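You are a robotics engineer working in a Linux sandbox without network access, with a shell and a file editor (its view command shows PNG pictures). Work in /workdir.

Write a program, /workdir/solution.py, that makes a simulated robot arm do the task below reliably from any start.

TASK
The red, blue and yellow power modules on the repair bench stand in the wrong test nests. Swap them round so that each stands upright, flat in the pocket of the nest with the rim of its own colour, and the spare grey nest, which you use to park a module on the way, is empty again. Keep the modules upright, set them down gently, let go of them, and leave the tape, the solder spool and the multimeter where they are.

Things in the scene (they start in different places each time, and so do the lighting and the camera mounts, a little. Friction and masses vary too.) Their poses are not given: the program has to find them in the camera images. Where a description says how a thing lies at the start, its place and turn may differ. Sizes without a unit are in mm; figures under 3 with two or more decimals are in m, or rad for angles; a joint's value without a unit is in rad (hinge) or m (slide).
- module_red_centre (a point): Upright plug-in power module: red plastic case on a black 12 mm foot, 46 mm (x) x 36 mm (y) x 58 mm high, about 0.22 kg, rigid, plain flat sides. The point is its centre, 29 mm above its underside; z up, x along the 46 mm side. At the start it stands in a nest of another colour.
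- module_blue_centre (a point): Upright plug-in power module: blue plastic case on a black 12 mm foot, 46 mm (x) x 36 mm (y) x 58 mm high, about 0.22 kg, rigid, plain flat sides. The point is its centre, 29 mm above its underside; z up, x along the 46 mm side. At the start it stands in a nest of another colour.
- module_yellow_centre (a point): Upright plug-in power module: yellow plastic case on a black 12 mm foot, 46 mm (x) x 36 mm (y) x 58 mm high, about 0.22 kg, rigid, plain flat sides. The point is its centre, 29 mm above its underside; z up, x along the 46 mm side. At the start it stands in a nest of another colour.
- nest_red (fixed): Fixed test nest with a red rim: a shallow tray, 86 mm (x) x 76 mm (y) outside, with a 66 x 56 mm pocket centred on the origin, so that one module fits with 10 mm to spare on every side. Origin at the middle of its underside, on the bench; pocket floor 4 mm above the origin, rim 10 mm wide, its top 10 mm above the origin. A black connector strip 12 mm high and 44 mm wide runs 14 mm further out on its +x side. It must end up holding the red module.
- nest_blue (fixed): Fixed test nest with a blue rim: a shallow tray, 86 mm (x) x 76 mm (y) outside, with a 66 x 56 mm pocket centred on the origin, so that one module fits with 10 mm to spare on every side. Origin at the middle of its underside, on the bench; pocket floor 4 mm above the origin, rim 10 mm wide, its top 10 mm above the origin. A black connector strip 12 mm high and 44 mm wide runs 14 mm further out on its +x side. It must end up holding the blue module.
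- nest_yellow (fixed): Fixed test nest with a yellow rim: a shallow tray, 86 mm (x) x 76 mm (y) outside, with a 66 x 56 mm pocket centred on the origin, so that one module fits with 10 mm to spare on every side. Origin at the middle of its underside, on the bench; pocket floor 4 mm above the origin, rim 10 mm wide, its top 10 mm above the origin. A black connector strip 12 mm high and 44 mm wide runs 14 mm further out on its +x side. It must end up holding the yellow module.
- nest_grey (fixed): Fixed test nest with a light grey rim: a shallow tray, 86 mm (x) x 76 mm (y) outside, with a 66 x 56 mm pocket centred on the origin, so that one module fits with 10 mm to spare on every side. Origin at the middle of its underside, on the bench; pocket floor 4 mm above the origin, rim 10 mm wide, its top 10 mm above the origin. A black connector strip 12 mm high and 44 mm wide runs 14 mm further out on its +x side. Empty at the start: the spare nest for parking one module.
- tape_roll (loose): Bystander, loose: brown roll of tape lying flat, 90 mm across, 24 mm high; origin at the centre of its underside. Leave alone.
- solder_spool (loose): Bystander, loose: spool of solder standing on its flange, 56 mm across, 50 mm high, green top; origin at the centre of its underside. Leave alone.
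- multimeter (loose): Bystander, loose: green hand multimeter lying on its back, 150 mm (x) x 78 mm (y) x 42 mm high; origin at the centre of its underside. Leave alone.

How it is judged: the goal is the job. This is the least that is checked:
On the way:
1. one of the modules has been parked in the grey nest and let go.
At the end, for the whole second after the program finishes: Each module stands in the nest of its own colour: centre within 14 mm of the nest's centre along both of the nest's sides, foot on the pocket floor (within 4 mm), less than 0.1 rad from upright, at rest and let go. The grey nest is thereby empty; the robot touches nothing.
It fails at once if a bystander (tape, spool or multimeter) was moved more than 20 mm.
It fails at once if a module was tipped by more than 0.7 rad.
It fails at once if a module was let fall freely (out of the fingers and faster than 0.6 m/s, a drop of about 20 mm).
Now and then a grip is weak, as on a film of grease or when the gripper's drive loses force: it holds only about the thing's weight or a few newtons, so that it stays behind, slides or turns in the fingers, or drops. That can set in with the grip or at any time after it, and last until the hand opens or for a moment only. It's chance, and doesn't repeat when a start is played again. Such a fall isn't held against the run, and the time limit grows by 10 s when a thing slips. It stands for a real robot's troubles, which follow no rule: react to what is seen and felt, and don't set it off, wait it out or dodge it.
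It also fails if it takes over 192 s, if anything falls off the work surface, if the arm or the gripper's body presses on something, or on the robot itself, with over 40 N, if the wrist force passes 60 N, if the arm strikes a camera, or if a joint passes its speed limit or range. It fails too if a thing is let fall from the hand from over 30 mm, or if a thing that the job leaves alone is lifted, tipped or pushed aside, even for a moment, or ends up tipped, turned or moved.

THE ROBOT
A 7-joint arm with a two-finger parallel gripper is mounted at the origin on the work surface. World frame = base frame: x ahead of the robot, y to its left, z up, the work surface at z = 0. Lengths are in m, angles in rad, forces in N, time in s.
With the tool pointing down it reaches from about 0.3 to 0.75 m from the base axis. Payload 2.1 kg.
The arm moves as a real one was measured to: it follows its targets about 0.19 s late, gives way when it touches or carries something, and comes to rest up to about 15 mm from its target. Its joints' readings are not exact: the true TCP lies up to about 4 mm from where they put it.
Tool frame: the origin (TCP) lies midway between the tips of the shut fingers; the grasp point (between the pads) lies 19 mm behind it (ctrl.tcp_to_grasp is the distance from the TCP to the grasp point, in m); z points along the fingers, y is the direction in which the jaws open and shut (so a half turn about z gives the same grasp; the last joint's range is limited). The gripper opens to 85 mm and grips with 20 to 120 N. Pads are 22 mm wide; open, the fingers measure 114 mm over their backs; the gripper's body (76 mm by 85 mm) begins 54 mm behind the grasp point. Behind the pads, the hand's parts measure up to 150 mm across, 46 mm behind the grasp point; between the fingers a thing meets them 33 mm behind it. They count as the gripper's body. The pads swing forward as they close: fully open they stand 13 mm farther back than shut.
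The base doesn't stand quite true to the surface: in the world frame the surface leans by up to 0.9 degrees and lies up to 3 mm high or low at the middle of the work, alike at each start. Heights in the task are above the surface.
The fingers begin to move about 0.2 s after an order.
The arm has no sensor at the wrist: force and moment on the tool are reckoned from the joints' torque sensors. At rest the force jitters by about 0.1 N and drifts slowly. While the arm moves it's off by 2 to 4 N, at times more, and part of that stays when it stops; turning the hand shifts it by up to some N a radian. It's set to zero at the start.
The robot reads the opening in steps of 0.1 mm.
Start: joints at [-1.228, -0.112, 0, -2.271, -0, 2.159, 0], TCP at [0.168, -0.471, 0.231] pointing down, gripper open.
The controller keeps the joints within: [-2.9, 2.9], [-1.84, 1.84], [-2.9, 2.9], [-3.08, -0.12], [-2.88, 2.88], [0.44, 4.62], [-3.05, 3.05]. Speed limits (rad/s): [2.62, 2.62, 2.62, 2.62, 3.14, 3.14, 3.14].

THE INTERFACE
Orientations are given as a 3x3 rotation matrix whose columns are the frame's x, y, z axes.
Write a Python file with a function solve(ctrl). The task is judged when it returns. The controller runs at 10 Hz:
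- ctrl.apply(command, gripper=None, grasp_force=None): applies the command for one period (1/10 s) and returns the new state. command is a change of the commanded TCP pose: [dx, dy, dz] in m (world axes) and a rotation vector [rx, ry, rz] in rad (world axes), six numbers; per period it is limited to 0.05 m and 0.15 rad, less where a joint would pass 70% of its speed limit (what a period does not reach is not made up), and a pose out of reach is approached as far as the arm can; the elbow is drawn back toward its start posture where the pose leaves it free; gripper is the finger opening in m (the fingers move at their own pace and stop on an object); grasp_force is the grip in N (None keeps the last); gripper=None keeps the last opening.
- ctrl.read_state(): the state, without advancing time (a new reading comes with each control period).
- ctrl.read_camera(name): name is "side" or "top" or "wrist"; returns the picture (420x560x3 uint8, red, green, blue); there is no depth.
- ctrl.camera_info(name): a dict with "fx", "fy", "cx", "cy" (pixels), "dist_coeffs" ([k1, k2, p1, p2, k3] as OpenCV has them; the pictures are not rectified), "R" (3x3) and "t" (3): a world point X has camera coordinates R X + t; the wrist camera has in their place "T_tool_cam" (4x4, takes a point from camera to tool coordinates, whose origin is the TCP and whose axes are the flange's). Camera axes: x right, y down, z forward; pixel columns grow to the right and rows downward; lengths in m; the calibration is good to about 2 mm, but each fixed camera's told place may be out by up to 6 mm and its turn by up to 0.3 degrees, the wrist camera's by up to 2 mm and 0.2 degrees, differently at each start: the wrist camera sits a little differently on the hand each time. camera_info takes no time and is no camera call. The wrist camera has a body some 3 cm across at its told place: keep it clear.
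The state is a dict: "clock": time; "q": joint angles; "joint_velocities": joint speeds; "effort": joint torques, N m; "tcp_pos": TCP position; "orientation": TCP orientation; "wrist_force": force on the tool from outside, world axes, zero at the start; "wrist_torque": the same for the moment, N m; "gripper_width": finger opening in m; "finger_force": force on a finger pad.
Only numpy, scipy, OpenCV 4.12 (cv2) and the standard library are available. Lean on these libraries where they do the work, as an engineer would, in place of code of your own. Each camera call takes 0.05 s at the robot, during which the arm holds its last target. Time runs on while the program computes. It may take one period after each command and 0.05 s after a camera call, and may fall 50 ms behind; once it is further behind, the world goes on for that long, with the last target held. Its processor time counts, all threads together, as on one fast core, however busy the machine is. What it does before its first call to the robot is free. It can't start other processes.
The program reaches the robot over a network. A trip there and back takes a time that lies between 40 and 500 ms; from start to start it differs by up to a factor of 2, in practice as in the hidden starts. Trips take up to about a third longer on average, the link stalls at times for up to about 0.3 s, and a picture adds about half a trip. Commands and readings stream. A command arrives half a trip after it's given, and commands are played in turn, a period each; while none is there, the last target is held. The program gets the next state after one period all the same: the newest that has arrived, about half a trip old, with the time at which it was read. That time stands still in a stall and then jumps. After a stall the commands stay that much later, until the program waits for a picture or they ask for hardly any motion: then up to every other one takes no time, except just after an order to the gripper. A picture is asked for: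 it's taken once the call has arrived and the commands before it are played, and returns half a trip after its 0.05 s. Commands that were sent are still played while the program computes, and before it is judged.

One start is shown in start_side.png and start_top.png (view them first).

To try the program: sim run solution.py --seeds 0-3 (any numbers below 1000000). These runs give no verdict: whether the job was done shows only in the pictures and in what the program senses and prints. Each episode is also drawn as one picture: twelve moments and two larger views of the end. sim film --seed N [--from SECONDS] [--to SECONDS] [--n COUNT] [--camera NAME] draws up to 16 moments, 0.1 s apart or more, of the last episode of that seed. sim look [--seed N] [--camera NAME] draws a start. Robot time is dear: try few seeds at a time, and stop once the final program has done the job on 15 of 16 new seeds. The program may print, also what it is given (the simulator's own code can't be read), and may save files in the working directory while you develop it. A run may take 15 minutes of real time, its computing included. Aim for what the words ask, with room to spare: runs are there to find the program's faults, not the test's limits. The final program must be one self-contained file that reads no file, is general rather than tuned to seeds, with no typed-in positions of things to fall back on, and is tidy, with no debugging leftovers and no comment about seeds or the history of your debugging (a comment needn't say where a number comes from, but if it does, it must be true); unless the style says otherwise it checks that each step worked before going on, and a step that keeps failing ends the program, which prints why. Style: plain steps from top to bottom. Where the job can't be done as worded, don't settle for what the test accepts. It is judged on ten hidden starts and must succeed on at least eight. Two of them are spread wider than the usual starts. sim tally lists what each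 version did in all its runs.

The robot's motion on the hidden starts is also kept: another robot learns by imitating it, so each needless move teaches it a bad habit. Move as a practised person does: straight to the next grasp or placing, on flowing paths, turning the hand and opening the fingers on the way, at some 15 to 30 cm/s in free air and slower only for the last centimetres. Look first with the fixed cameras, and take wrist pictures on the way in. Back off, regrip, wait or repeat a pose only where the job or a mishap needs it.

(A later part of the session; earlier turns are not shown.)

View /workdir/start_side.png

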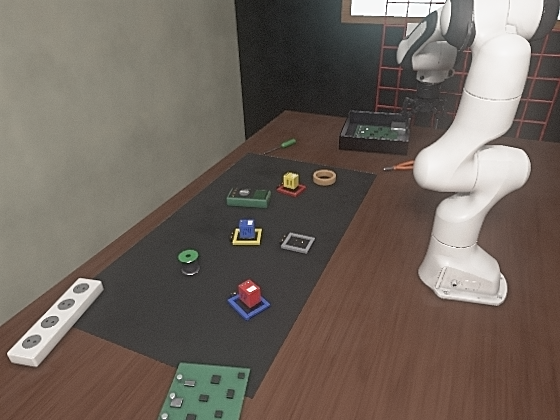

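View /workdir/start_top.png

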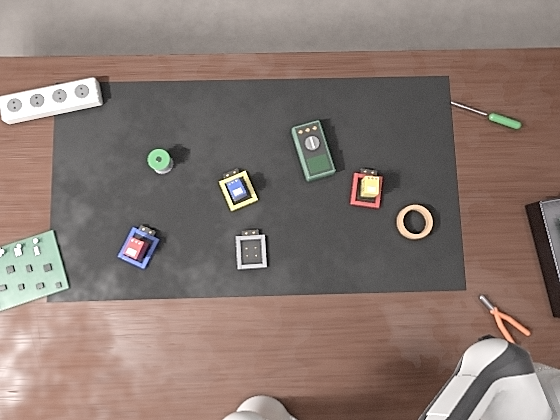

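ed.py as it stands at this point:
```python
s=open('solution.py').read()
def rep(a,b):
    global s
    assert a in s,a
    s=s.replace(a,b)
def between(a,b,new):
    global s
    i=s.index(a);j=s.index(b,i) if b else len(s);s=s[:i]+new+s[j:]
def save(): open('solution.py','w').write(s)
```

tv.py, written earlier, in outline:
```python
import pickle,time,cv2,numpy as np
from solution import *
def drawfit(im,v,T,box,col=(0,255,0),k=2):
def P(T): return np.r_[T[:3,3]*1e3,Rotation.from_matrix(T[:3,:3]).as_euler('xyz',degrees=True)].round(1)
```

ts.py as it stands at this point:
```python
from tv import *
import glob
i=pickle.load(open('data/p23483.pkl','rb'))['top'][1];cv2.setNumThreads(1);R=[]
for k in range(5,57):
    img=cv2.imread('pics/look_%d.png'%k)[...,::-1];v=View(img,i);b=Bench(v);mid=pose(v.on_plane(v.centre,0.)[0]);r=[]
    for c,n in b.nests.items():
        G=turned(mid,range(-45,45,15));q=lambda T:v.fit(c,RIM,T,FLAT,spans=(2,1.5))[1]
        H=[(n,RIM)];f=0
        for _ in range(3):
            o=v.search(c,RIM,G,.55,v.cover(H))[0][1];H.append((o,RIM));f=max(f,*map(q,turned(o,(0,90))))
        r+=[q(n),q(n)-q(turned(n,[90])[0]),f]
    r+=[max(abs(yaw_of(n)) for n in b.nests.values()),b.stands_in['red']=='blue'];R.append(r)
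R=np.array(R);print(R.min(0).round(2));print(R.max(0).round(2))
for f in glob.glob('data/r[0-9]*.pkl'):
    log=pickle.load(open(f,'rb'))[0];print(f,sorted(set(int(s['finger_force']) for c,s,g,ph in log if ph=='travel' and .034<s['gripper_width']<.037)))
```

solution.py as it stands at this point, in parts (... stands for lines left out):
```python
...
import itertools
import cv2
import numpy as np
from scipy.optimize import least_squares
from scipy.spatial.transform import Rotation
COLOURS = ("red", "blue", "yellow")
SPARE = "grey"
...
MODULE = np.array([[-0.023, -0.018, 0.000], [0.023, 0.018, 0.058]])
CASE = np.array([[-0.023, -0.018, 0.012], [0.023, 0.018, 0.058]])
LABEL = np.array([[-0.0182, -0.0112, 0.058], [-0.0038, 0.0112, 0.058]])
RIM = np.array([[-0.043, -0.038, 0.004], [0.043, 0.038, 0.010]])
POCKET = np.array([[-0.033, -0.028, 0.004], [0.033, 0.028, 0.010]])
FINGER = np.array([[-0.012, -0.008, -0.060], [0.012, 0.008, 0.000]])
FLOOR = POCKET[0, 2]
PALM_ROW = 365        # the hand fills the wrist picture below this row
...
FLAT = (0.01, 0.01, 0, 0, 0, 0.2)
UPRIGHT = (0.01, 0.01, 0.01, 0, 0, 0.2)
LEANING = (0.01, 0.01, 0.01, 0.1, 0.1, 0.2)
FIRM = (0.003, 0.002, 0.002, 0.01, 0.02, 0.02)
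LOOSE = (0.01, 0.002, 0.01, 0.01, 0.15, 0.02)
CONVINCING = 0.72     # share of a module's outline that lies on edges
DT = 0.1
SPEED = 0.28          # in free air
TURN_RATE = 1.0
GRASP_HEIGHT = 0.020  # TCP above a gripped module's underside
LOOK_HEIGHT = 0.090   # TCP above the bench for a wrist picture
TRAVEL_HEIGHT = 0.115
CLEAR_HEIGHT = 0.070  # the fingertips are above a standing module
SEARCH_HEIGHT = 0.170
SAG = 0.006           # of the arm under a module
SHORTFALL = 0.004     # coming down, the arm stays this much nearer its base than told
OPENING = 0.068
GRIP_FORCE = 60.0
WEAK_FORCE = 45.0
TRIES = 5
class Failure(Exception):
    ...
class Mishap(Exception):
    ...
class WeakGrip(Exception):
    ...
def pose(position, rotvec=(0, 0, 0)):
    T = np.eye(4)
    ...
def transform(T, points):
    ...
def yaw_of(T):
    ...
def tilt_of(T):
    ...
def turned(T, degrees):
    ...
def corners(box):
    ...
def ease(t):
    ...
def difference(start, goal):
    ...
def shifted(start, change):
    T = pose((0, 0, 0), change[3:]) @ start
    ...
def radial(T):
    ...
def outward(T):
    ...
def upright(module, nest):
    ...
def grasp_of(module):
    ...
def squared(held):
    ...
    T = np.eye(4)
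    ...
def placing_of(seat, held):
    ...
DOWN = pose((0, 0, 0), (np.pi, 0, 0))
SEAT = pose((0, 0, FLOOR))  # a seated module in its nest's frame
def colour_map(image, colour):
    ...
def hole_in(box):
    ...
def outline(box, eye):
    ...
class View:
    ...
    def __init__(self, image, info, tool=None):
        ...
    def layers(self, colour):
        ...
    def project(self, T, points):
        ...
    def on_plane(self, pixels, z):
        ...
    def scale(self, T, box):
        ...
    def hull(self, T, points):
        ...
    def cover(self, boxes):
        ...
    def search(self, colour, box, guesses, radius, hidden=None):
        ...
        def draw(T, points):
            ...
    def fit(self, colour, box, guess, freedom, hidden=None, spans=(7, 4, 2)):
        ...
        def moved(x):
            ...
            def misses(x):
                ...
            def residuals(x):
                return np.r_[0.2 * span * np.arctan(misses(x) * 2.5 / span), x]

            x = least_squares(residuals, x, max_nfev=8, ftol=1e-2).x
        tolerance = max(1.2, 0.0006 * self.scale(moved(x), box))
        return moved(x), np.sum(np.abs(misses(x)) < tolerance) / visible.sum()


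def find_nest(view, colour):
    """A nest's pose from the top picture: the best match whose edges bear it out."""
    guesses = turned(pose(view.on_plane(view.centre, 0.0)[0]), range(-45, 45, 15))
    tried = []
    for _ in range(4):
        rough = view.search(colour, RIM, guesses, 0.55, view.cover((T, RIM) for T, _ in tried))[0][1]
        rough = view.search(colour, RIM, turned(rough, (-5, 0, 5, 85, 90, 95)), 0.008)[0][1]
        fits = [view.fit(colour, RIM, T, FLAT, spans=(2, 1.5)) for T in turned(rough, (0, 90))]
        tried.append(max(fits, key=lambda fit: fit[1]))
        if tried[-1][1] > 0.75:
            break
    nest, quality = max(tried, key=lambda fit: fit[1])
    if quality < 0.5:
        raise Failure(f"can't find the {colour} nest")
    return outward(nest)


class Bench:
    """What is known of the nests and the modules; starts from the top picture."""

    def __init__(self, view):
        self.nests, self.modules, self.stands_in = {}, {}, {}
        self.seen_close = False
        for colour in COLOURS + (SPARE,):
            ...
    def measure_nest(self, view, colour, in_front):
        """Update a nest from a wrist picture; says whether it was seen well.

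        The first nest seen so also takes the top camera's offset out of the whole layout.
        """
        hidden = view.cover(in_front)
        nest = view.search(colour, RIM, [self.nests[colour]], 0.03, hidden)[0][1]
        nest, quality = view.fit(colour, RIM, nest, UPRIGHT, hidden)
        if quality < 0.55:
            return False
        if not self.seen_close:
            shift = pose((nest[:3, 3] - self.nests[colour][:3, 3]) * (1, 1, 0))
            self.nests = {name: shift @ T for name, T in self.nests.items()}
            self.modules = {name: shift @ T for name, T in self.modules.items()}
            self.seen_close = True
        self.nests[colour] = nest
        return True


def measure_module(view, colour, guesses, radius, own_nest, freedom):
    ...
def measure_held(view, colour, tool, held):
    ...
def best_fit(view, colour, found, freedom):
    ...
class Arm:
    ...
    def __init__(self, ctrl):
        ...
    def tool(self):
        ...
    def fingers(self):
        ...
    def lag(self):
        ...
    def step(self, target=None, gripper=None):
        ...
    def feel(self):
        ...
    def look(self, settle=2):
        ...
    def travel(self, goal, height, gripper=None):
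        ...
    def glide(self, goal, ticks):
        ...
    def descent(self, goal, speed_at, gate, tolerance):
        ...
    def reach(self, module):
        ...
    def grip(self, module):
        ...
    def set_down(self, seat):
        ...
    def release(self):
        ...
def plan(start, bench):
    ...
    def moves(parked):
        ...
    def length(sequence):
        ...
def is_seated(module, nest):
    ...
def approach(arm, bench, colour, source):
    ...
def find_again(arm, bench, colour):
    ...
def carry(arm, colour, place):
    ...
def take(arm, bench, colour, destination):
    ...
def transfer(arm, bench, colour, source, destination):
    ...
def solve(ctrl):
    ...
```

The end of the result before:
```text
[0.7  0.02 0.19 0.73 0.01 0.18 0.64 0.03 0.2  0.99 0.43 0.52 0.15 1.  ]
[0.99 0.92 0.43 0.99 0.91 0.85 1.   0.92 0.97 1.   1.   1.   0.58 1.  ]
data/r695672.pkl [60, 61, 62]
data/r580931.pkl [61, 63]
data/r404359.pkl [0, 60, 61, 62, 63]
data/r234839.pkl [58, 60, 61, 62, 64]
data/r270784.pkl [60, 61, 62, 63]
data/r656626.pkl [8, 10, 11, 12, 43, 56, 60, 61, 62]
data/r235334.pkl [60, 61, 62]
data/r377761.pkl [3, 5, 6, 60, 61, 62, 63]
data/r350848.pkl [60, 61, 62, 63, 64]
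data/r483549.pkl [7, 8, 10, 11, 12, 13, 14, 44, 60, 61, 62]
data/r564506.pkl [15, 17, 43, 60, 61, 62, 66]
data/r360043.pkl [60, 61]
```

```bash
cd /workdir; python3 - <<'E'
from ed import *
between("def find_nest(","class Bench:",'''def rim_contrast(view, colour, nest):
    """How far the rim's colour stands out, all round, from what lies on both sides of it."""
    along = np.linspace(-0.02, 0.02, 9)
    strength = np.ascontiguousarray(view.layers(colour)[..., 3])

    def ring(grow):
        x, y, z = (RIM[1] + POCKET[1]) / 2 + (grow, grow, 0)
        points = [p for a in along for p in ((x, a, z), (-x, a, z), (a, y, z), (a, -y, z))]
        return cv2.remap(strength, np.float32(view.project(nest, np.array([points]))), None, cv2.INTER_LINEAR)

    return np.mean(ring(0) - np.maximum(ring(-0.009), ring(0.009)))


def find_nest(view, colour):
    """A nest's pose from the top picture. Many things look grey, so several matches are weighed."""
    guesses = turned(pose(view.on_plane(view.centre, 0.0)[0]), range(-45, 45, 15))
    found = []
    for _ in range(3 if colour == SPARE else 1):
        rough = view.search(colour, RIM, guesses, 0.55, view.cover((T, RIM) for T in found))[0][1]
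        for turn in (0, 90):
            near = view.search(colour, RIM, turned(rough, (turn - 6, turn, turn + 6)), 0.008)[0][1]
            found.append(view.fit(colour, RIM, near, FLAT, spans=(2, 1.5))[0])
    nest = max(found, key=lambda T: rim_contrast(view, colour, T))
    if rim_contrast(view, colour, nest) < 0.1:
        raise Failure(f"can't find the {colour} nest")
    return outward(nest)


''')
rep('''        nest = view.search(colour, RIM, [self.nests[colour]], 0.03, hidden)[0][1]
        nest, quality = view.fit(colour, RIM, nest, UPRIGHT, hidden)
        if quality < 0.55:
            return False
''','''        for guess in turned(self.nests[colour], (0, 90)):
            guess = view.search(colour, RIM, [outward(guess)], 0.03, hidden)[0][1]
            nest, quality = view.fit(colour, RIM, guess, UPRIGHT, hidden)
            if quality > 0.65 and abs(nest[2, 3]) < 0.018:
                break
        else:
            return False
''')
save()
E
sed -i 's/q=lambda T:v.fit(c,RIM,T,FLAT,spans=(2,1.5))\[1\]/q=lambda T:rim_contrast(v,c,v.fit(c,RIM,v.search(c,RIM,turned(T,(-6,0,6)),.008)[0][1],FLAT,spans=(2,1.5))[0])/; /^for f in glob/,$d' ts.py; echo "t=time.process_time();Bench(View(img,i));print(time.process_time()-t)">>ts.py; OPENBLAS_NUM_THREADS=1 python3 ts.py; cat solution.py
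```

```text
"""Swap three power modules into the nests of their own colour, by way of the grey nest.

The top camera gives the layout. A wrist picture on the way in to each grasp and each
placing gives the exact poses, and the descent corrects the arm's own offset as it goes.
Poses are 4x4 matrices; those of nests and modules have their origin in the underside.
"""
import itertools

import cv2
import numpy as np
from scipy.optimize import least_squares
from scipy.spatial.transform import Rotation

COLOURS = ("red", "blue", "yellow")
SPARE = "grey"

# Boxes as (low corner, high corner), each in its thing's own frame.
MODULE = np.array([[-0.023, -0.018, 0.000], [0.023, 0.018, 0.058]])
CASE = np.array([[-0.023, -0.018, 0.012], [0.023, 0.018, 0.058]])
LABEL = np.array([[-0.0182, -0.0112, 0.058], [-0.0038, 0.0112, 0.058]])
RIM = np.array([[-0.043, -0.038, 0.004], [0.043, 0.038, 0.010]])
POCKET = np.array([[-0.033, -0.028, 0.004], [0.033, 0.028, 0.010]])
FINGER = np.array([[-0.012, -0.008, -0.060], [0.012, 0.008, 0.000]])
FLOOR = POCKET[0, 2]
PALM_ROW = 365        # the hand fills the wrist picture below this row

# How far a guessed pose may be out, along and about the thing's x, y and z.
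FLAT = (0.01, 0.01, 0, 0, 0, 0.2)
UPRIGHT = (0.01, 0.01, 0.01, 0, 0, 0.2)
LEANING = (0.01, 0.01, 0.01, 0.1, 0.1, 0.2)
FIRM = (0.003, 0.002, 0.002, 0.01, 0.02, 0.02)
LOOSE = (0.01, 0.002, 0.01, 0.01, 0.15, 0.02)
CONVINCING = 0.72     # share of a module's outline that lies on edges

DT = 0.1
SPEED = 0.28          # in free air
TURN_RATE = 1.0
GRASP_HEIGHT = 0.020  # TCP above a gripped module's underside
LOOK_HEIGHT = 0.090   # TCP above the bench for a wrist picture
TRAVEL_HEIGHT = 0.115
CLEAR_HEIGHT = 0.070  # the fingertips are above a standing module
SEARCH_HEIGHT = 0.170
SAG = 0.006           # of the arm under a module
SHORTFALL = 0.004     # coming down, the arm stays this much nearer its base than told
OPENING = 0.068
GRIP_FORCE = 60.0
WEAK_FORCE = 45.0
TRIES = 5


class Failure(Exception):
    """A step that can't be done; ends the program."""


class Mishap(Exception):
    """A step that went wrong and can be tried again."""


class WeakGrip(Exception):
    """The grip lost its force while the module was still over the place it came from."""


# ---------------------------------------------------------------- geometry

def pose(position, rotvec=(0, 0, 0)):
    T = np.eye(4)
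    T[:3, :3] = Rotation.from_rotvec(rotvec).as_matrix()
    T[:3, 3] = position
    return T


def transform(T, points):
    return points @ T[:3, :3].T + T[:3, 3]


def yaw_of(T):
    return np.arctan2(T[1, 0], T[0, 0])


def tilt_of(T):
    return np.arccos(min(1.0, abs(T[2, 2])))


def turned(T, degrees):
    """Copies of a pose, turned about its own z axis."""
    return [T @ pose((0, 0, 0), (0, 0, np.radians(a))) for a in degrees]


def corners(box):
    return np.array(list(itertools.product(*box.T)))


def ease(t):
    """Smooth step from 0 to 1."""
    return 0.5 - 0.5 * np.cos(np.pi * np.clip(t, 0, 1))


def difference(start, goal):
    """Shift and rotation vector, in world axes, from one pose to another."""
    turn = Rotation.from_matrix(goal[:3, :3] @ start[:3, :3].T).as_rotvec()
    return np.r_[goal[:3, 3] - start[:3, 3], turn]


def shifted(start, change):
    T = pose((0, 0, 0), change[3:]) @ start
    T[:3, 3] = start[:3, 3] + change[:3]
    return T


def radial(T):
    """The level direction from the robot's base to a pose."""
    return T[:2, 3] / np.linalg.norm(T[:2, 3])


def outward(T):
    """The pose or its half turn, whichever has its x axis pointing away from the robot."""
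    return T if T[0, 0] >= 0 else turned(T, [180])[0]


def upright(module, nest):
    """The module's pose stood upright, at the height of a nest's pocket floor."""
    return pose((*module[:2, 3], nest[2, 3] + FLOOR), (0, 0, yaw_of(module)))


def grasp_of(module):
    """The tool's pose, pointing straight down, for gripping a module across its narrow side."""
    position = transform(module, MODULE.mean(0)) + (0, 0, GRASP_HEIGHT - MODULE.mean(0)[2])
    return outward(pose(position, (0, 0, yaw_of(module))) @ DOWN)


def squared(held):
    """A module's pose in the tool frame once the jaws have centred and squared it."""
    y = np.array([0, np.sign(held[1, 1]), 0])
    z = held[:3, 2] * (1, 0, 1) / np.hypot(held[0, 2], held[2, 2])
    T = np.eye(4)
    T[:3, :3] = np.c_[np.cross(y, z), y, z]
    T[:3, 3] = held[:3, 3] * (1, 0, 1)
    return T


def placing_of(seat, held):
    """The tool's pose that stands the held module on the seat; it leans only if the module does."""
    goal = max((T @ np.linalg.inv(held) for T in turned(seat, (0, 180))), key=lambda T: T[:3, 0] @ seat[:3, 0])
    if tilt_of(goal) < 0.05:
        goal = pose((0, 0, 0), (0, 0, yaw_of(goal))) @ DOWN
        goal[:3, 3] = seat[:3, 3] - goal[:3, :3] @ held[:3, 3]
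    return goal


DOWN = pose((0, 0, 0), (np.pi, 0, 0))
SEAT = pose((0, 0, FLOOR))  # a seated module in its nest's frame


# ---------------------------------------------------------------- vision

def colour_map(image, colour):
    """How strongly each pixel shows a colour, from 0 to 1."""
    r, g, b = cv2.split(image.astype(np.float32))
    high, low = np.maximum(np.maximum(r, g), b), np.minimum(np.minimum(r, g), b)
    if colour == SPARE:
        return np.clip((low - 1.5 * (high - low)) / 230, 0, 1)
    if colour == "red":
        excess, full = r - g - np.maximum(g - b, 0.5 * (b - g)), 0.40
    elif colour == "blue":
        excess, full = b - np.maximum(r, g), 0.30
    else:
        excess, full = np.minimum(r, g) - b - np.abs(r - g), 0.28
    return np.clip(excess / (high + 25) / full, 0, 1) * np.sqrt(high / 255)


def hole_in(box):
    """The part of CASE or RIM that isn't coloured."""
    return POCKET if box is RIM else LABEL


def outline(box, eye):
    """Points on the edges of CASE or RIM that show from `eye`, in the thing's frame.

    Each comes with a second point along its edge and a third on the coloured side;
    on an edge with colour on both sides the third is the point itself.
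    """
    facing = [eye < box[0], eye > box[1]]
    edges = []
    for a, b in ((0, 1), (0, 2), (1, 2)):
        for i, j in itertools.product((0, 1), repeat=2):
            ends = box.copy()
            ends[:, a], ends[:, b] = box[i, a], box[j, b]
            if facing[i][a] != facing[j][b]:
                edges.append((ends, np.sign(np.round(box.mean(0) - ends.mean(0), 6))))
            elif facing[i][a] and box is CASE:
                edges.append((ends, np.zeros(3)))
    hole = hole_in(box)
    if facing[1][2]:
        for a, i in itertools.product((0, 1), repeat=2):
            wall_seen = (eye[a] < hole[i, a]) == bool(i)
            ends = hole.copy()
            ends[:, a], ends[:, 2] = hole[i, a], hole[0 if wall_seen else 1, 2]
            edges.append((ends, np.eye(3)[a] * (2 * i - 1)))
    triples = []
    for (start, end), inward in edges:
        sight = (start - eye) / np.linalg.norm(start - eye)
        count = int(np.linalg.norm(np.cross(end - start, sight)) / 0.002)
        points = start + np.outer(np.linspace(0.1, 0.9, count), end - start)
        triples.append([points, points + 0.02 * (end - start), points + 0.001 * inward])
    return np.concatenate(triples, axis=1)


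class View:
    """One picture together with the pose of the camera that took it."""

    def __init__(self, image, info, tool=None):
        self.image = image
        self.focal = np.array([info["fx"], info["fy"]])
        self.centre = np.array([info["cx"], info["cy"]])
        self.K = np.array([[info["fx"], 0, info["cx"]], [0, info["fy"], info["cy"]], [0, 0, 1]])
        self.distortion = np.asarray(info["dist_coeffs"], float)
        if tool is None:
            self.from_world = np.eye(4)
            self.from_world[:3, :3], self.from_world[:3, 3] = info["R"], info["t"]
        else:
            self.from_world = np.linalg.inv(tool @ info["T_tool_cam"])
        self.eye = np.linalg.inv(self.from_world)[:3, 3]
        self.cache = {}
        self.blocked = np.zeros(image.shape[:2], np.uint8)
        self.blocked[PALM_ROW:] = tool is not None

    def layers(self, colour):
        """The picture's three channels and the colour's map, slightly smoothed."""
        if colour not in self.cache:
            stack = np.dstack([self.image, colour_map(self.image, colour)])
            self.cache[colour] = cv2.GaussianBlur(stack, (0, 0), 0.6)
        return self.cache[colour]

    def project(self, T, points):
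        seen = transform(self.from_world @ T, points).reshape(-1, 3)
        pixels = cv2.projectPoints(seen, np.zeros(3), np.zeros(3), self.K, self.distortion)[0]
        return pixels.reshape(*points.shape[:-1], 2)

    def on_plane(self, pixels, z):
        """The world points at height z that are seen at these pixels."""
        flat = cv2.undistortPoints(np.reshape(pixels, (-1, 1, 2)).astype(float), self.K, self.distortion)
        rays = np.c_[flat[:, 0], np.ones(len(flat))] @ self.from_world[:3, :3]
        return self.eye + rays * (z - self.eye[2]) / rays[:, 2:]

    def scale(self, T, box):
        """Pixels per metre at a box's middle."""
        return self.focal[0] / transform(self.from_world @ T, box.mean(0))[2]

    def hull(self, T, points):
        return cv2.convexHull(self.project(T, points).astype(np.float32))[:, 0]

    def cover(self, boxes):
        """Mask of what the (pose, box) pairs hide."""
        mask = self.blocked.copy()
        for T, box in boxes:
            cv2.fillConvexPoly(mask, np.int32(self.hull(T, corners(box))), 1)
        return cv2.dilate(mask, np.ones((7, 7), np.uint8))

    def search(self, colour, box, guesses, radius, hidden=None):
        """Slide each guessed pose over the bench to where its silhouette fits; best first."""
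        middle = box.mean(0)
        per_metre = self.scale(guesses[0], box)
        zoom = min(1.0, 800 / per_metre)
        size = np.linalg.norm(box[1] - middle) + 0.015
        half, reach, band = (int(round(d * per_metre * zoom)) for d in (size, radius, 0.006))
        pixel = self.project(guesses[0], middle)
        strength = self.layers(colour)[..., 3]
        if hidden is not None:
            strength = np.where(hidden, np.median(strength[::8, ::8]), strength)
        warp = np.c_[np.eye(2) * zoom, half + reach - pixel * zoom]
        area = cv2.warpAffine(strength, warp, (2 * (half + reach) + 1,) * 2)

        def draw(T, points):
            polygon = (self.hull(T, points) - self.project(T, middle)) * zoom + half
            fine = np.zeros((4 * (2 * half + 1),) * 2, np.float32)
            cv2.fillConvexPoly(fine, np.int32(polygon * 4 + 2), 1)
            return cv2.resize(fine, None, fx=0.25, fy=0.25, interpolation=cv2.INTER_AREA)

        found = []
        for T in guesses:
            shape = draw(T, corners(box))
            if transform(np.linalg.inv(T), self.eye)[2] > box[1, 2]:
                shape -= draw(T, corners(hole_in(box))[1::2])
            around = cv2.dilate(shape, np.ones((2 * band + 1,) * 2, np.uint8)) - shape
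            match = cv2.matchTemplate(area, shape / shape.sum() - around / around.sum(), cv2.TM_CCORR)
            _, score, _, best = cv2.minMaxLoc(match)
            old = transform(T, middle)
            new = self.on_plane(pixel + (np.array(best) - reach) / zoom, old[2])[0]
            found.append((score, pose(new - old) @ T))
        return sorted(found, key=lambda item: -item[0])

    def fit(self, colour, box, guess, freedom, hidden=None, spans=(7, 4, 2)):
        """Fit a thing's outline to the colour's edges, sought within `spans` pixels in turn.

        `freedom` says how far the guess may be out, along and about the thing's own axes.
        Returns the pose and the share of the visible outline that lies on an edge.
        """
        freedom = np.asarray(freedom, float)
        axes = np.diag(freedom)[:, freedom > 0]
        layers = self.layers(colour)
        free = 1 - (self.blocked if hidden is None else hidden)

        def moved(x):
            step = axes @ x
            return guess @ pose(step[:3], step[3:])

        x = np.zeros(axes.shape[1])
        for span in spans:
            T = moved(x)
            triples = outline(box, transform(np.linalg.inv(T), self.eye))
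            at, ahead, inside = self.project(T, triples)
            normal = (ahead - at)[:, ::-1] * (1, -1)
            normal /= np.linalg.norm(normal, axis=1, keepdims=True)
            normal[np.sum(normal * (inside - at), axis=1) > 0] *= -1
            visible = cv2.remap(free, np.float32(at[None]), None, cv2.INTER_NEAREST)[0] > 0
            steps = np.arange(-span - 1, span + 1.01, 0.25)
            probes = np.float32(at[:, None] + normal[:, None] * steps[:, None])
            profile = cv2.remap(layers, probes, None, cv2.INTER_CUBIC)
            drop = profile[:, :-8] - profile[:, 8:]
            crease = np.all(triples[2] == triples[0], axis=1, keepdims=True)
            colour_ends = np.where(crease, 1, np.clip(drop[..., 3] / 0.12, 0, 1))
            contrast = np.linalg.norm(drop[..., :3], axis=2) * colour_ends
            sharp = visible & (contrast.max(axis=1) > 5)
            if sharp.sum() < 15:
                return guess, 0.0
            edge = probes[np.arange(len(at)), contrast.argmax(axis=1) + 4][sharp]
            points, normal = triples[0][sharp], normal[sharp]

            def misses(x):
                return np.sum((self.project(moved(x), points) - edge) * normal, axis=1)

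            def residuals(x):
                return np.r_[0.2 * span * np.arctan(misses(x) * 2.5 / span), x]

            x = least_squares(residuals, x, max_nfev=8, ftol=1e-2).x
        tolerance = max(1.2, 0.0006 * self.scale(moved(x), box))
        return moved(x), np.sum(np.abs(misses(x)) < tolerance) / visible.sum()


def rim_contrast(view, colour, nest):
    """How far the rim's colour stands out, all round, from what lies on both sides of it."""
    along = np.linspace(-0.02, 0.02, 9)
    strength = np.ascontiguousarray(view.layers(colour)[..., 3])

    def ring(grow):
        x, y, z = (RIM[1] + POCKET[1]) / 2 + (grow, grow, 0)
        points = [p for a in along for p in ((x, a, z), (-x, a, z), (a, y, z), (a, -y, z))]
        return cv2.remap(strength, np.float32(view.project(nest, np.array([points]))), None, cv2.INTER_LINEAR)

    return np.mean(ring(0) - np.maximum(ring(-0.009), ring(0.009)))


def find_nest(view, colour):
    """A nest's pose from the top picture. Many things look grey, so several matches are weighed."""
    guesses = turned(pose(view.on_plane(view.centre, 0.0)[0]), range(-45, 45, 15))
    found = []
    for _ in range(3 if colour == SPARE else 1):
< truncated lines 358-434 >
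...v(tool) @ module if quality > 0.5 else None


def best_fit(view, colour, found, freedom):
    """Fit a module from the best search results in turn until one fit is convincing."""
    fits = []
    for _, guess in found[:6]:
        fits.append(view.fit(colour, CASE, guess, freedom))
        if fits[-1][1] > CONVINCING:
            break
    return max(fits, key=lambda fit: fit[1])


# ---------------------------------------------------------------- motion

class Arm:
    """The robot, with the pose it was last told to take."""

    def __init__(self, ctrl):
        self.ctrl = ctrl
        self.state = ctrl.read_state()
        self.target = self.tool
        self.picture_times = []
        self.held = None       # a gripped module's pose in the tool frame
        self.last_held = None  # its pose in the world when it was last felt
        self.lifted_from = None  # the target at the grasp, until the hand has moved away

    @property
    def tool(self):
        T = pose(self.state["tcp_pos"])
        T[:3, :3] = self.state["orientation"]
        return T

    @property
    def fingers(self):
        y = self.state["gripper_width"] / 2 + FINGER[1, 1]
        return [(self.tool @ pose((0, side * y, 0)), FINGER) for side in (-1, 1)]

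    @property
    def lag(self):
        """Periods until a command shows in the readings: a trip plus the arm's own delay."""
        trip = max(0.0, np.median(self.picture_times) - 0.15) / 1.5
        return int(round(min(trip + 0.25, 0.9) / DT))

    def step(self, target=None, gripper=None):
        target = self.target if target is None else target
        self.state = self.ctrl.apply(difference(self.target, target), gripper, GRIP_FORCE)
        self.target = target
        self.feel()

    def feel(self):
        """Check on a gripped module."""
        if self.held is not None:
            if self.state["gripper_width"] < 0.030:
                self.held = None
                raise Mishap("it slipped out of the fingers")
            self.last_held = self.tool @ self.held
            if self.lifted_from is not None:
                if np.linalg.norm(difference(self.lifted_from, self.target)[:2]) > 0.06:
                    self.lifted_from = None
                elif self.state["finger_force"] < WEAK_FORCE:
                    self.lifted_from = None
                    raise WeakGrip

    def look(self, settle=2):
        """Take a wrist picture once the arm has caught up with its target."""
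        for _ in range(settle):
            self.step()
        before = self.state["clock"]
        image = self.ctrl.read_camera("wrist")
        self.state = self.ctrl.read_state()
        self.picture_times.append(self.state["clock"] - before)
        self.feel()
        return View(image, self.ctrl.camera_info("wrist"), self.tool)

    def travel(self, goal, height, gripper=None):
        """Go up, across and down in one arc, to `height` over the goal."""
        start = self.target
        sag = 0.0 if self.held is None else SAG
        change = difference(start, goal) * (1, 1, 0, 1, 1, 1)
        change[:2] += SHORTFALL * radial(goal)
        run = max(np.linalg.norm(change[:2]) / SPEED, np.linalg.norm(change[3:]) / TURN_RATE, 0.01)
        ramp = min(0.5, 0.2 + run)
        z_start, z_end = start[2, 3], height + sag
        z_top = max(z_start, z_end, TRAVEL_HEIGHT + sag if run > 0.15 else 0.0)
        rise, fall = z_top - z_start, z_top - z_end
        rise_time = (0.3 if self.held is None else 0.45) + rise / 0.2
        fall_time = 0.5 + fall / 0.1

        t = np.arange(0, 10, 0.01)
        z = z_start + rise * ease(t / rise_time)
        leave = t[np.argmax(z >= CLEAR_HEIGHT)]
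        progress = np.cumsum(ease((t - leave) / ramp) - ease((t - leave - run) / ramp))
        end = max(rise_time, leave + run + ramp) + (0.25 if fall > 0 else 0.0)
        z -= fall * ease(1 + (t - end) / min(fall_time, end))
        for k in range(10, int(end * 100) + 10, 10):
            target = shifted(start, change * progress[k] / progress[-1])
            target[2, 3] = z[k]
            self.step(target, gripper if k == 10 else None)

    def glide(self, goal, ticks):
        """Make a short straight move of the target."""
        start = self.target
        for tick in range(1, ticks + 1):
            self.step(shifted(start, difference(start, goal) * ease(tick / ticks)))

    def descent(self, goal, speed_at, gate, tolerance):
        """Come down onto the goal, steering out the arm's sideways offset.

        Waits at height `gate` while further off than `tolerance`. Yields the commanded
        height above the goal after each period; the caller ends the descent.
        """
        start, origin = self.target, self.tool[:3, 3]
        offset = origin - start[:3, 3]
        offset[2] = max(offset[2], 0.001 if self.held is None else -SAG)  # friction holds it up
        change = np.r_[goal[:2, 3] - origin[:2], 0, difference(start, goal)[3:]]
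        ticks = max(3, np.linalg.norm(change[:2]) / 0.005, np.linalg.norm(change[3:]) / 0.06)
        sent = [start[:2, 3]] * (self.lag + 1)
        height, speed, waited = origin[2] - goal[2, 3], 0.0, 0
        for tick in itertools.count(1):
            at = self.state["tcp_pos"][:2]
            played = np.mean(sent[-self.lag - 1:][:3], axis=0)
            if tick <= 4:
                offset[:2] -= 0.2 * SHORTFALL * radial(goal)
            elif tick > self.lag + 2 and height > 0:
                offset[:2] += 0.2 * (at - played - offset[:2])
            speed = min(speed + 0.05, speed_at(height)) if tick > ticks - 4 else 0.0
            if height >= gate > height - speed * DT and np.linalg.norm(at - goal[:2, 3]) > tolerance:
                speed, waited = 0.0, waited + 1
                if waited > 40:
                    raise Failure("the arm doesn't settle over its target")
            height -= speed * DT
            target = shifted(start, change * ease(tick / ticks))
            target[:3, 3] = np.r_[origin[:2] + change[:2] * ease(tick / ticks), goal[2, 3] + height] - offset
            self.step(target)
            sent.append(target[:2, 3])
            yield height

    def reach(self, module):
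        """Bring the open fingers down round a standing module."""
        goal = grasp_of(module)
        free = self.state["wrist_force"][2]
        for height in self.descent(goal, lambda h: min(0.13, 0.02 + 2.5 * h, h / DT), 0.0005, 0.007):
            if self.state["wrist_force"][2] - free > 12:
                raise Mishap("the fingers met something on the way down")
            if height < 0.0005:
                return

    def grip(self, module):
        """Close the fingers and check that they stop at the module's width."""
        self.step(gripper=0.0)
        readings = [self.state]
        for _ in range(25):
            self.step()
            if self.state["clock"] > readings[-1]["clock"] + 0.05:
                readings.append(self.state)
                width = self.state["gripper_width"]
                firm = self.state["finger_force"] > WEAK_FORCE
                stopped = abs(width - readings[-2]["gripper_width"]) < 0.0003
                if 0.032 < width < 0.040 and (firm or stopped):
                    self.held = squared(np.linalg.inv(self.tool) @ module)
                    self.lifted_from = self.target
                    return
                if width < 0.030:
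                    break
        self.release()
        raise Mishap("the fingers didn't close on it")

    def set_down(self, seat):
        """Lower the gripped module onto the seat until it is felt to stand.

        A stop above the expected height needs firmer evidence before the module is let go.
        """
        goal = placing_of(seat, self.held)
        self.lifted_from = None
        readings, blocked = [self.state], 0
        for height in self.descent(goal, lambda h: np.clip(0.014 + 1.7 * h, 0.010, 0.10), 0.008, 0.0045):
            if self.state["clock"] > readings[-1]["clock"] + 0.05:
                free = np.median([s["wrist_force"][2] for s in readings[:10]])
                push = self.state["wrist_force"][2] - free
                sunk = readings[-1]["tcp_pos"][2] - self.state["tcp_pos"][2]
                readings.append(self.state)
                at_floor = self.state["tcp_pos"][2] - goal[2, 3] < 0.004
                blocked = blocked + 1 if sunk < 0.0005 and push > (2.0 if at_floor else 6.0) else 0
                if blocked >= (1 if at_floor else 3):
                    return
            if goal[2, 3] + height < seat[2, 3] - 0.005:
                raise Failure("the pocket floor isn't felt where it should be")

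    def release(self):
        """Open the fingers and wait until they are off the module."""
        self.held = None
        unloaded = self.target.copy()
        unloaded[2, 3] = max(unloaded[2, 3], self.state["tcp_pos"][2] - 0.003)
        loose = np.clip(self.state["gripper_width"] + 0.003, 0.039, OPENING - 0.003)
        self.step(unloaded, OPENING)
        for _ in range(25):
            if self.state["gripper_width"] > loose:
                return
            self.step()
        raise Failure("the fingers don't open")


# ---------------------------------------------------------------- the job

def plan(start, bench):
    """The four moves, as (module, from nest, to nest), in the order with the shortest path."""
    def moves(parked):
        free = bench.stands_in[parked]
        result = [(parked, free, SPARE)]
        while free != parked:
            result.append((free, bench.stands_in[free], free))
            free = bench.stands_in[free]
        return result + [(parked, SPARE, parked)]

    def length(sequence):
        stops = [start[:2]] + [bench.nests[name][:2, 3] for move in sequence for name in move[1:]]
        return np.linalg.norm(np.diff(stops, axis=0), axis=1).sum()

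    return min(map(moves, COLOURS), key=length)


def is_seated(module, nest):
    """Is the module upright in the pocket, with its foot clear of the rim?"""
    local = np.linalg.inv(nest @ SEAT) @ module
    foot = transform(local, corners(MODULE)[::2])
    return (np.all(np.abs(foot[:, :2]) < POCKET[1, :2] - 0.002)
            and abs(local[2, 3]) < 0.008 and tilt_of(local) < 0.09)


def approach(arm, bench, colour, source):
    """Go over a module that stands in a nest, and measure both."""
    arm.travel(grasp_of(bench.modules[colour]), LOOK_HEIGHT, OPENING)
    view = arm.look()
    guesses = turned(upright(bench.modules[colour], bench.nests[source]), (-12, 0, 12, 168, 180, 192))
    module = measure_module(view, colour, guesses, 0.03, bench.nests[colour], UPRIGHT)
    if module is None:
        raise Mishap("it isn't seen where it stood")
    bench.measure_nest(view, source, arm.fingers + [(module, MODULE)])
    bench.modules[colour] = module


def find_again(arm, bench, colour):
    """Look for a module where it was last known to be, from higher up if need be."""
    last = bench.modules[colour]
    distance, nearest = min((np.linalg.norm(T[:2, 3] - last[:2, 3]), name) for name, T in bench.nests.items())
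    guesses = turned(upright(last, bench.nests[nearest]), range(0, 360, 15))
    for height, radius in ((TRAVEL_HEIGHT, 0.07), (SEARCH_HEIGHT, 0.15)):
        arm.travel(grasp_of(last), height, OPENING)
        view = arm.look(4)
        module = measure_module(view, colour, guesses, radius, bench.nests[colour], LEANING)
        if module is not None:
            if distance < 0.05:
                bench.measure_nest(view, nearest, arm.fingers + [(module, MODULE)])
            bench.modules[colour] = module
            return
    raise Failure(f"the {colour} module isn't seen standing where it was lost; it may have toppled")


def carry(arm, colour, place):
    """Take the gripped module over a place and see how it sits in the fingers."""
    arm.travel(grasp_of(place), LOOK_HEIGHT)
    view = arm.look()
    held = measure_held(view, colour, arm.tool, arm.held)
    if held is not None:
        arm.held = held
    return view, held is not None


def take(arm, bench, colour, destination):
    """Grip a module and carry it over a nest; says whether both were seen well there.

    If the grip is felt to go weak during the lift, the module is put back and gripped anew.
    """
    module = bench.modules[colour]
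    arm.reach(module)
    grasp = arm.target
    for _ in range(TRIES):
        arm.grip(module)
        try:
            view, seen = carry(arm, colour, bench.nests[destination])
            return bench.measure_nest(view, destination, arm.fingers + [(arm.tool @ arm.held, MODULE)]) and seen
        except WeakGrip:
            print(f"{colour} module: the grip went weak")
        if arm.target[2, 3] - grasp[2, 3] > 0.030:
            carry(arm, colour, module)
            arm.set_down(outward(pose(module[:3, 3], (0, 0, yaw_of(module)))))
            arm.release()
            break
        arm.glide(grasp, 5)
        arm.release()
    raise Mishap("it was put back")


def transfer(arm, bench, colour, source, destination):
    """Move one module from nest to nest, picking it up again after a mishap.

    The touch-down tells whether it is seated. If that leaves a doubt, or the hand
    rises anyway because the job is over, a wrist picture has the last word.
    """
    for attempt in range(TRIES + 1):
        try:
            arm.last_held = None
            if attempt == 0:
                approach(arm, bench, colour, source)
            else:
                find_again(arm, bench, colour)
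                if is_seated(bench.modules[colour], bench.nests[destination]):
                    return
            if attempt == TRIES:
                break
            seen = take(arm, bench, colour, destination)
            arm.set_down(bench.nests[destination] @ SEAT)
            arm.release()
            bench.modules[colour] = arm.last_held
            if seen and source != SPARE and is_seated(bench.modules[colour], bench.nests[destination]):
                return
        except Mishap as mishap:
            print(f"{colour} module: {mishap}")
            if arm.last_held is not None:
                bench.modules[colour] = arm.last_held
    raise Failure(f"the {colour} module isn't in the {destination} nest after {TRIES} tries")


def solve(ctrl):
    cv2.setNumThreads(1)
    try:
        bench = Bench(View(ctrl.read_camera("top"), ctrl.camera_info("top")))
        arm = Arm(ctrl)
        for colour, source, destination in plan(arm.state["tcp_pos"], bench):
            transfer(arm, bench, colour, source, destination)
            print(f"{colour} module set in the {destination} nest")
    except Failure as failure:
        print(f"stopped: {failure}")
Traceback (most recent call last):
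  File "/workdir/ts.py", line 5, in <module>
    img=cv2.imread('pics/look_%d.png'%k)[...,::-1];v=View(img,i);b=Bench(v);mid=pose(v.on_plane(v.centre,0.)[0]);r=[]
                                                                   ~~~~~^^^
  File "/workdir/solution.py", line 375, in __init__
    self.nests[colour] = find_nest(view, colour)
                         ~~~~~~~~~^^^^^^^^^^^^^^
  File "/workdir/solution.py", line 364, in find_nest
    raise Failure(f"can't find the {colour} nest")
solution.Failure: can't find the yellow nest
```

```bash
cd /workdir; python3 - <<'E'
from ed import *
between("def rim_contrast(","def find_nest",'''def rim_contrast(view, nest):
    """How much brighter a rim is, all round, than what lies on both sides of it."""
    along = np.linspace(-0.026, 0.026, 11)

    def ring(grow):
        x, y, z = (RIM[1] + POCKET[1]) / 2 + (grow, grow, 0)
        points = [p for a in along for p in ((x, a, z), (-x, a, z), (a, y, z), (a, -y, z))]
        pixels = np.float32(view.project(nest, np.array([points])))
        return cv2.remap(view.image, pixels, None, cv2.INTER_LINEAR).max(axis=2) / 255

    return np.mean(np.maximum(0, ring(0) - np.maximum(ring(-0.008), ring(0.008))))


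''')
rep("rim_contrast(view, colour, ","rim_contrast(view, ")
rep("pointing away from the robot","pointing ahead")
rep('''                at_floor = self.state["tcp_pos"][2] - goal[2, 3] < 0.004
''','''                above = self.state["tcp_pos"][2] - goal[2, 3]
                at_floor = above < 0.004
''')
rep('''                if blocked >= (1 if at_floor else 3):
                    return
            if goal[2, 3] + height < seat[2, 3] - 0.005:
                raise Failure("the pocket floor isn't felt where it should be")
''','''                fingers_slide = self.state["finger_force"] < WEAK_FORCE and above < -0.003
                if blocked >= (1 if at_floor else 3) or fingers_slide:
                    return
            if goal[2, 3] + height < seat[2, 3]:  # no grip is so deep that it could still hang
                return
''')
rep("offset[2] = max(offset[2], 0.001 if self.held is None else -SAG)  # friction holds it up","offset[2] = max(offset[2], 0.001 if self.held is None else -SAG)  # it sags less going down")
save()
E
sed -i 's/rim_contrast(v,c,/rim_contrast(v,/' ts.py; OPENBLAS_NUM_THREADS=1 python3 ts.py
```

```text
[0.23 0.02 0.   0.25 0.02 0.01 0.22 0.03 0.   0.41 0.19 0.15 0.15 1.  ]
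[0.52 0.38 0.07 0.48 0.45 0.53 0.71 0.5  0.53 0.7  0.39 0.61 1.04 1.  ]
0.5940800869999947
```

```bash
cd /workdir; cat > ts2.py <<'E'
from tv import *
i=pickle.load(open('data/p23483.pkl','rb'))['top'][1];cv2.setNumThreads(1);A=[];B=[];crops=[]
def feats(v,c,rough,turn):
    s,near=v.search(c,RIM,turned(rough,(turn-6,turn,turn+6)),.008)[0];T,q=v.fit(c,RIM,near,FLAT,spans=(2,1.5));return np.array([s,q,rim_contrast(v,T)]),outward(T)
for k in range(5,57):
    img=cv2.imread('pics/look_%d.png'%k)[...,::-1].copy();v=View(img,i);G=turned(pose(v.on_plane(v.centre,0.)[0]),range(-45,45,15))
    for c in COLOURS+(SPARE,):
        r=v.search(c,RIM,G,.55)[0][1];F=sorted([feats(v,c,r,t) for t in (0,90)],key=lambda f:abs(yaw_of(f[1])))
        A.append(F[1][0]/F[0][0])
        if c==SPARE:
            H=[(r,RIM)]
            for _ in range(2):
                o=v.search(c,RIM,G,.55,v.cover(H))[0][1];H.append((o,RIM))
                for t in (0,90):
                    f,T=feats(v,c,o,t);B.append(np.r_[f/F[0][0],T[:2,3],k])
A=np.array(A);B=np.array(B);print(A[np.argsort(-A.prod(1))[:6]].round(2),A.max(0));print(B[np.argsort(-B[:,:3].prod(1))[:10]].round(2),B.max(0))
E
python3 ts2.py
```

```text
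[[0.98 0.88 1.13]
 [0.95 0.94 0.88]
 [0.85 0.84 0.89]
 [0.85 0.78 0.91]
 [0.79 0.87 0.87]
 [0.94 0.96 0.63]] [0.978333   0.98623853 1.12885662]
[[ 1.23  1.    0.98  0.55  0.26 25.  ]
 [ 0.72  1.    1.53  0.41 -0.04 38.  ]
 [ 0.81  0.95  1.27  0.49 -0.13 19.  ]
 [ 0.74  1.    1.2   0.51 -0.01 40.  ]
 [ 0.62  1.    1.29  0.42 -0.17 49.  ]
 [ 0.63  1.    1.19  0.57  0.02 18.  ]
 [ 0.63  0.99  1.2   0.42  0.21 54.  ]
 [ 0.72  0.98  1.05  0.68  0.09 16.  ]
 [ 0.59  1.    1.27  0.43  0.04 12.  ]
 [ 0.78  0.96  0.91  0.57  0.21 47.  ]] [ 1.22930709  1.          1.53297563  0.92591149  0.49614457 56.        ]
```

```bash
cd /workdir; cat > ts3.py <<'E'
from tv import *
i=pickle.load(open('data/p23483.pkl','rb'))['top'][1];out=[]
for k,p in ((25,(.55,.26)),(38,(.41,-.04)),(19,(.49,-.13))):
    img=cv2.imread('pics/look_%d.png'%k)[...,::-1].copy();v=View(img,i);im=cv2.resize(img[...,::-1],None,fx=2,fy=2,interpolation=cv2.INTER_CUBIC)
    drawfit(im,v,find_nest(v,SPARE),RIM);cv2.circle(im,tuple(np.int32(2*v.project(np.eye(4),np.r_[p,0]))),55,(0,0,255))
    m=cv2.resize(np.uint8(255*v.layers(SPARE)[...,3]),None,fx=2,fy=2);out.append(np.hstack([im[140:620,100:1000],np.dstack([m]*3)[140:620,100:1000]]))
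cv2.imwrite('m.png',np.vstack(out))
E
python3 ts3.py
```

View /workdir/m.png

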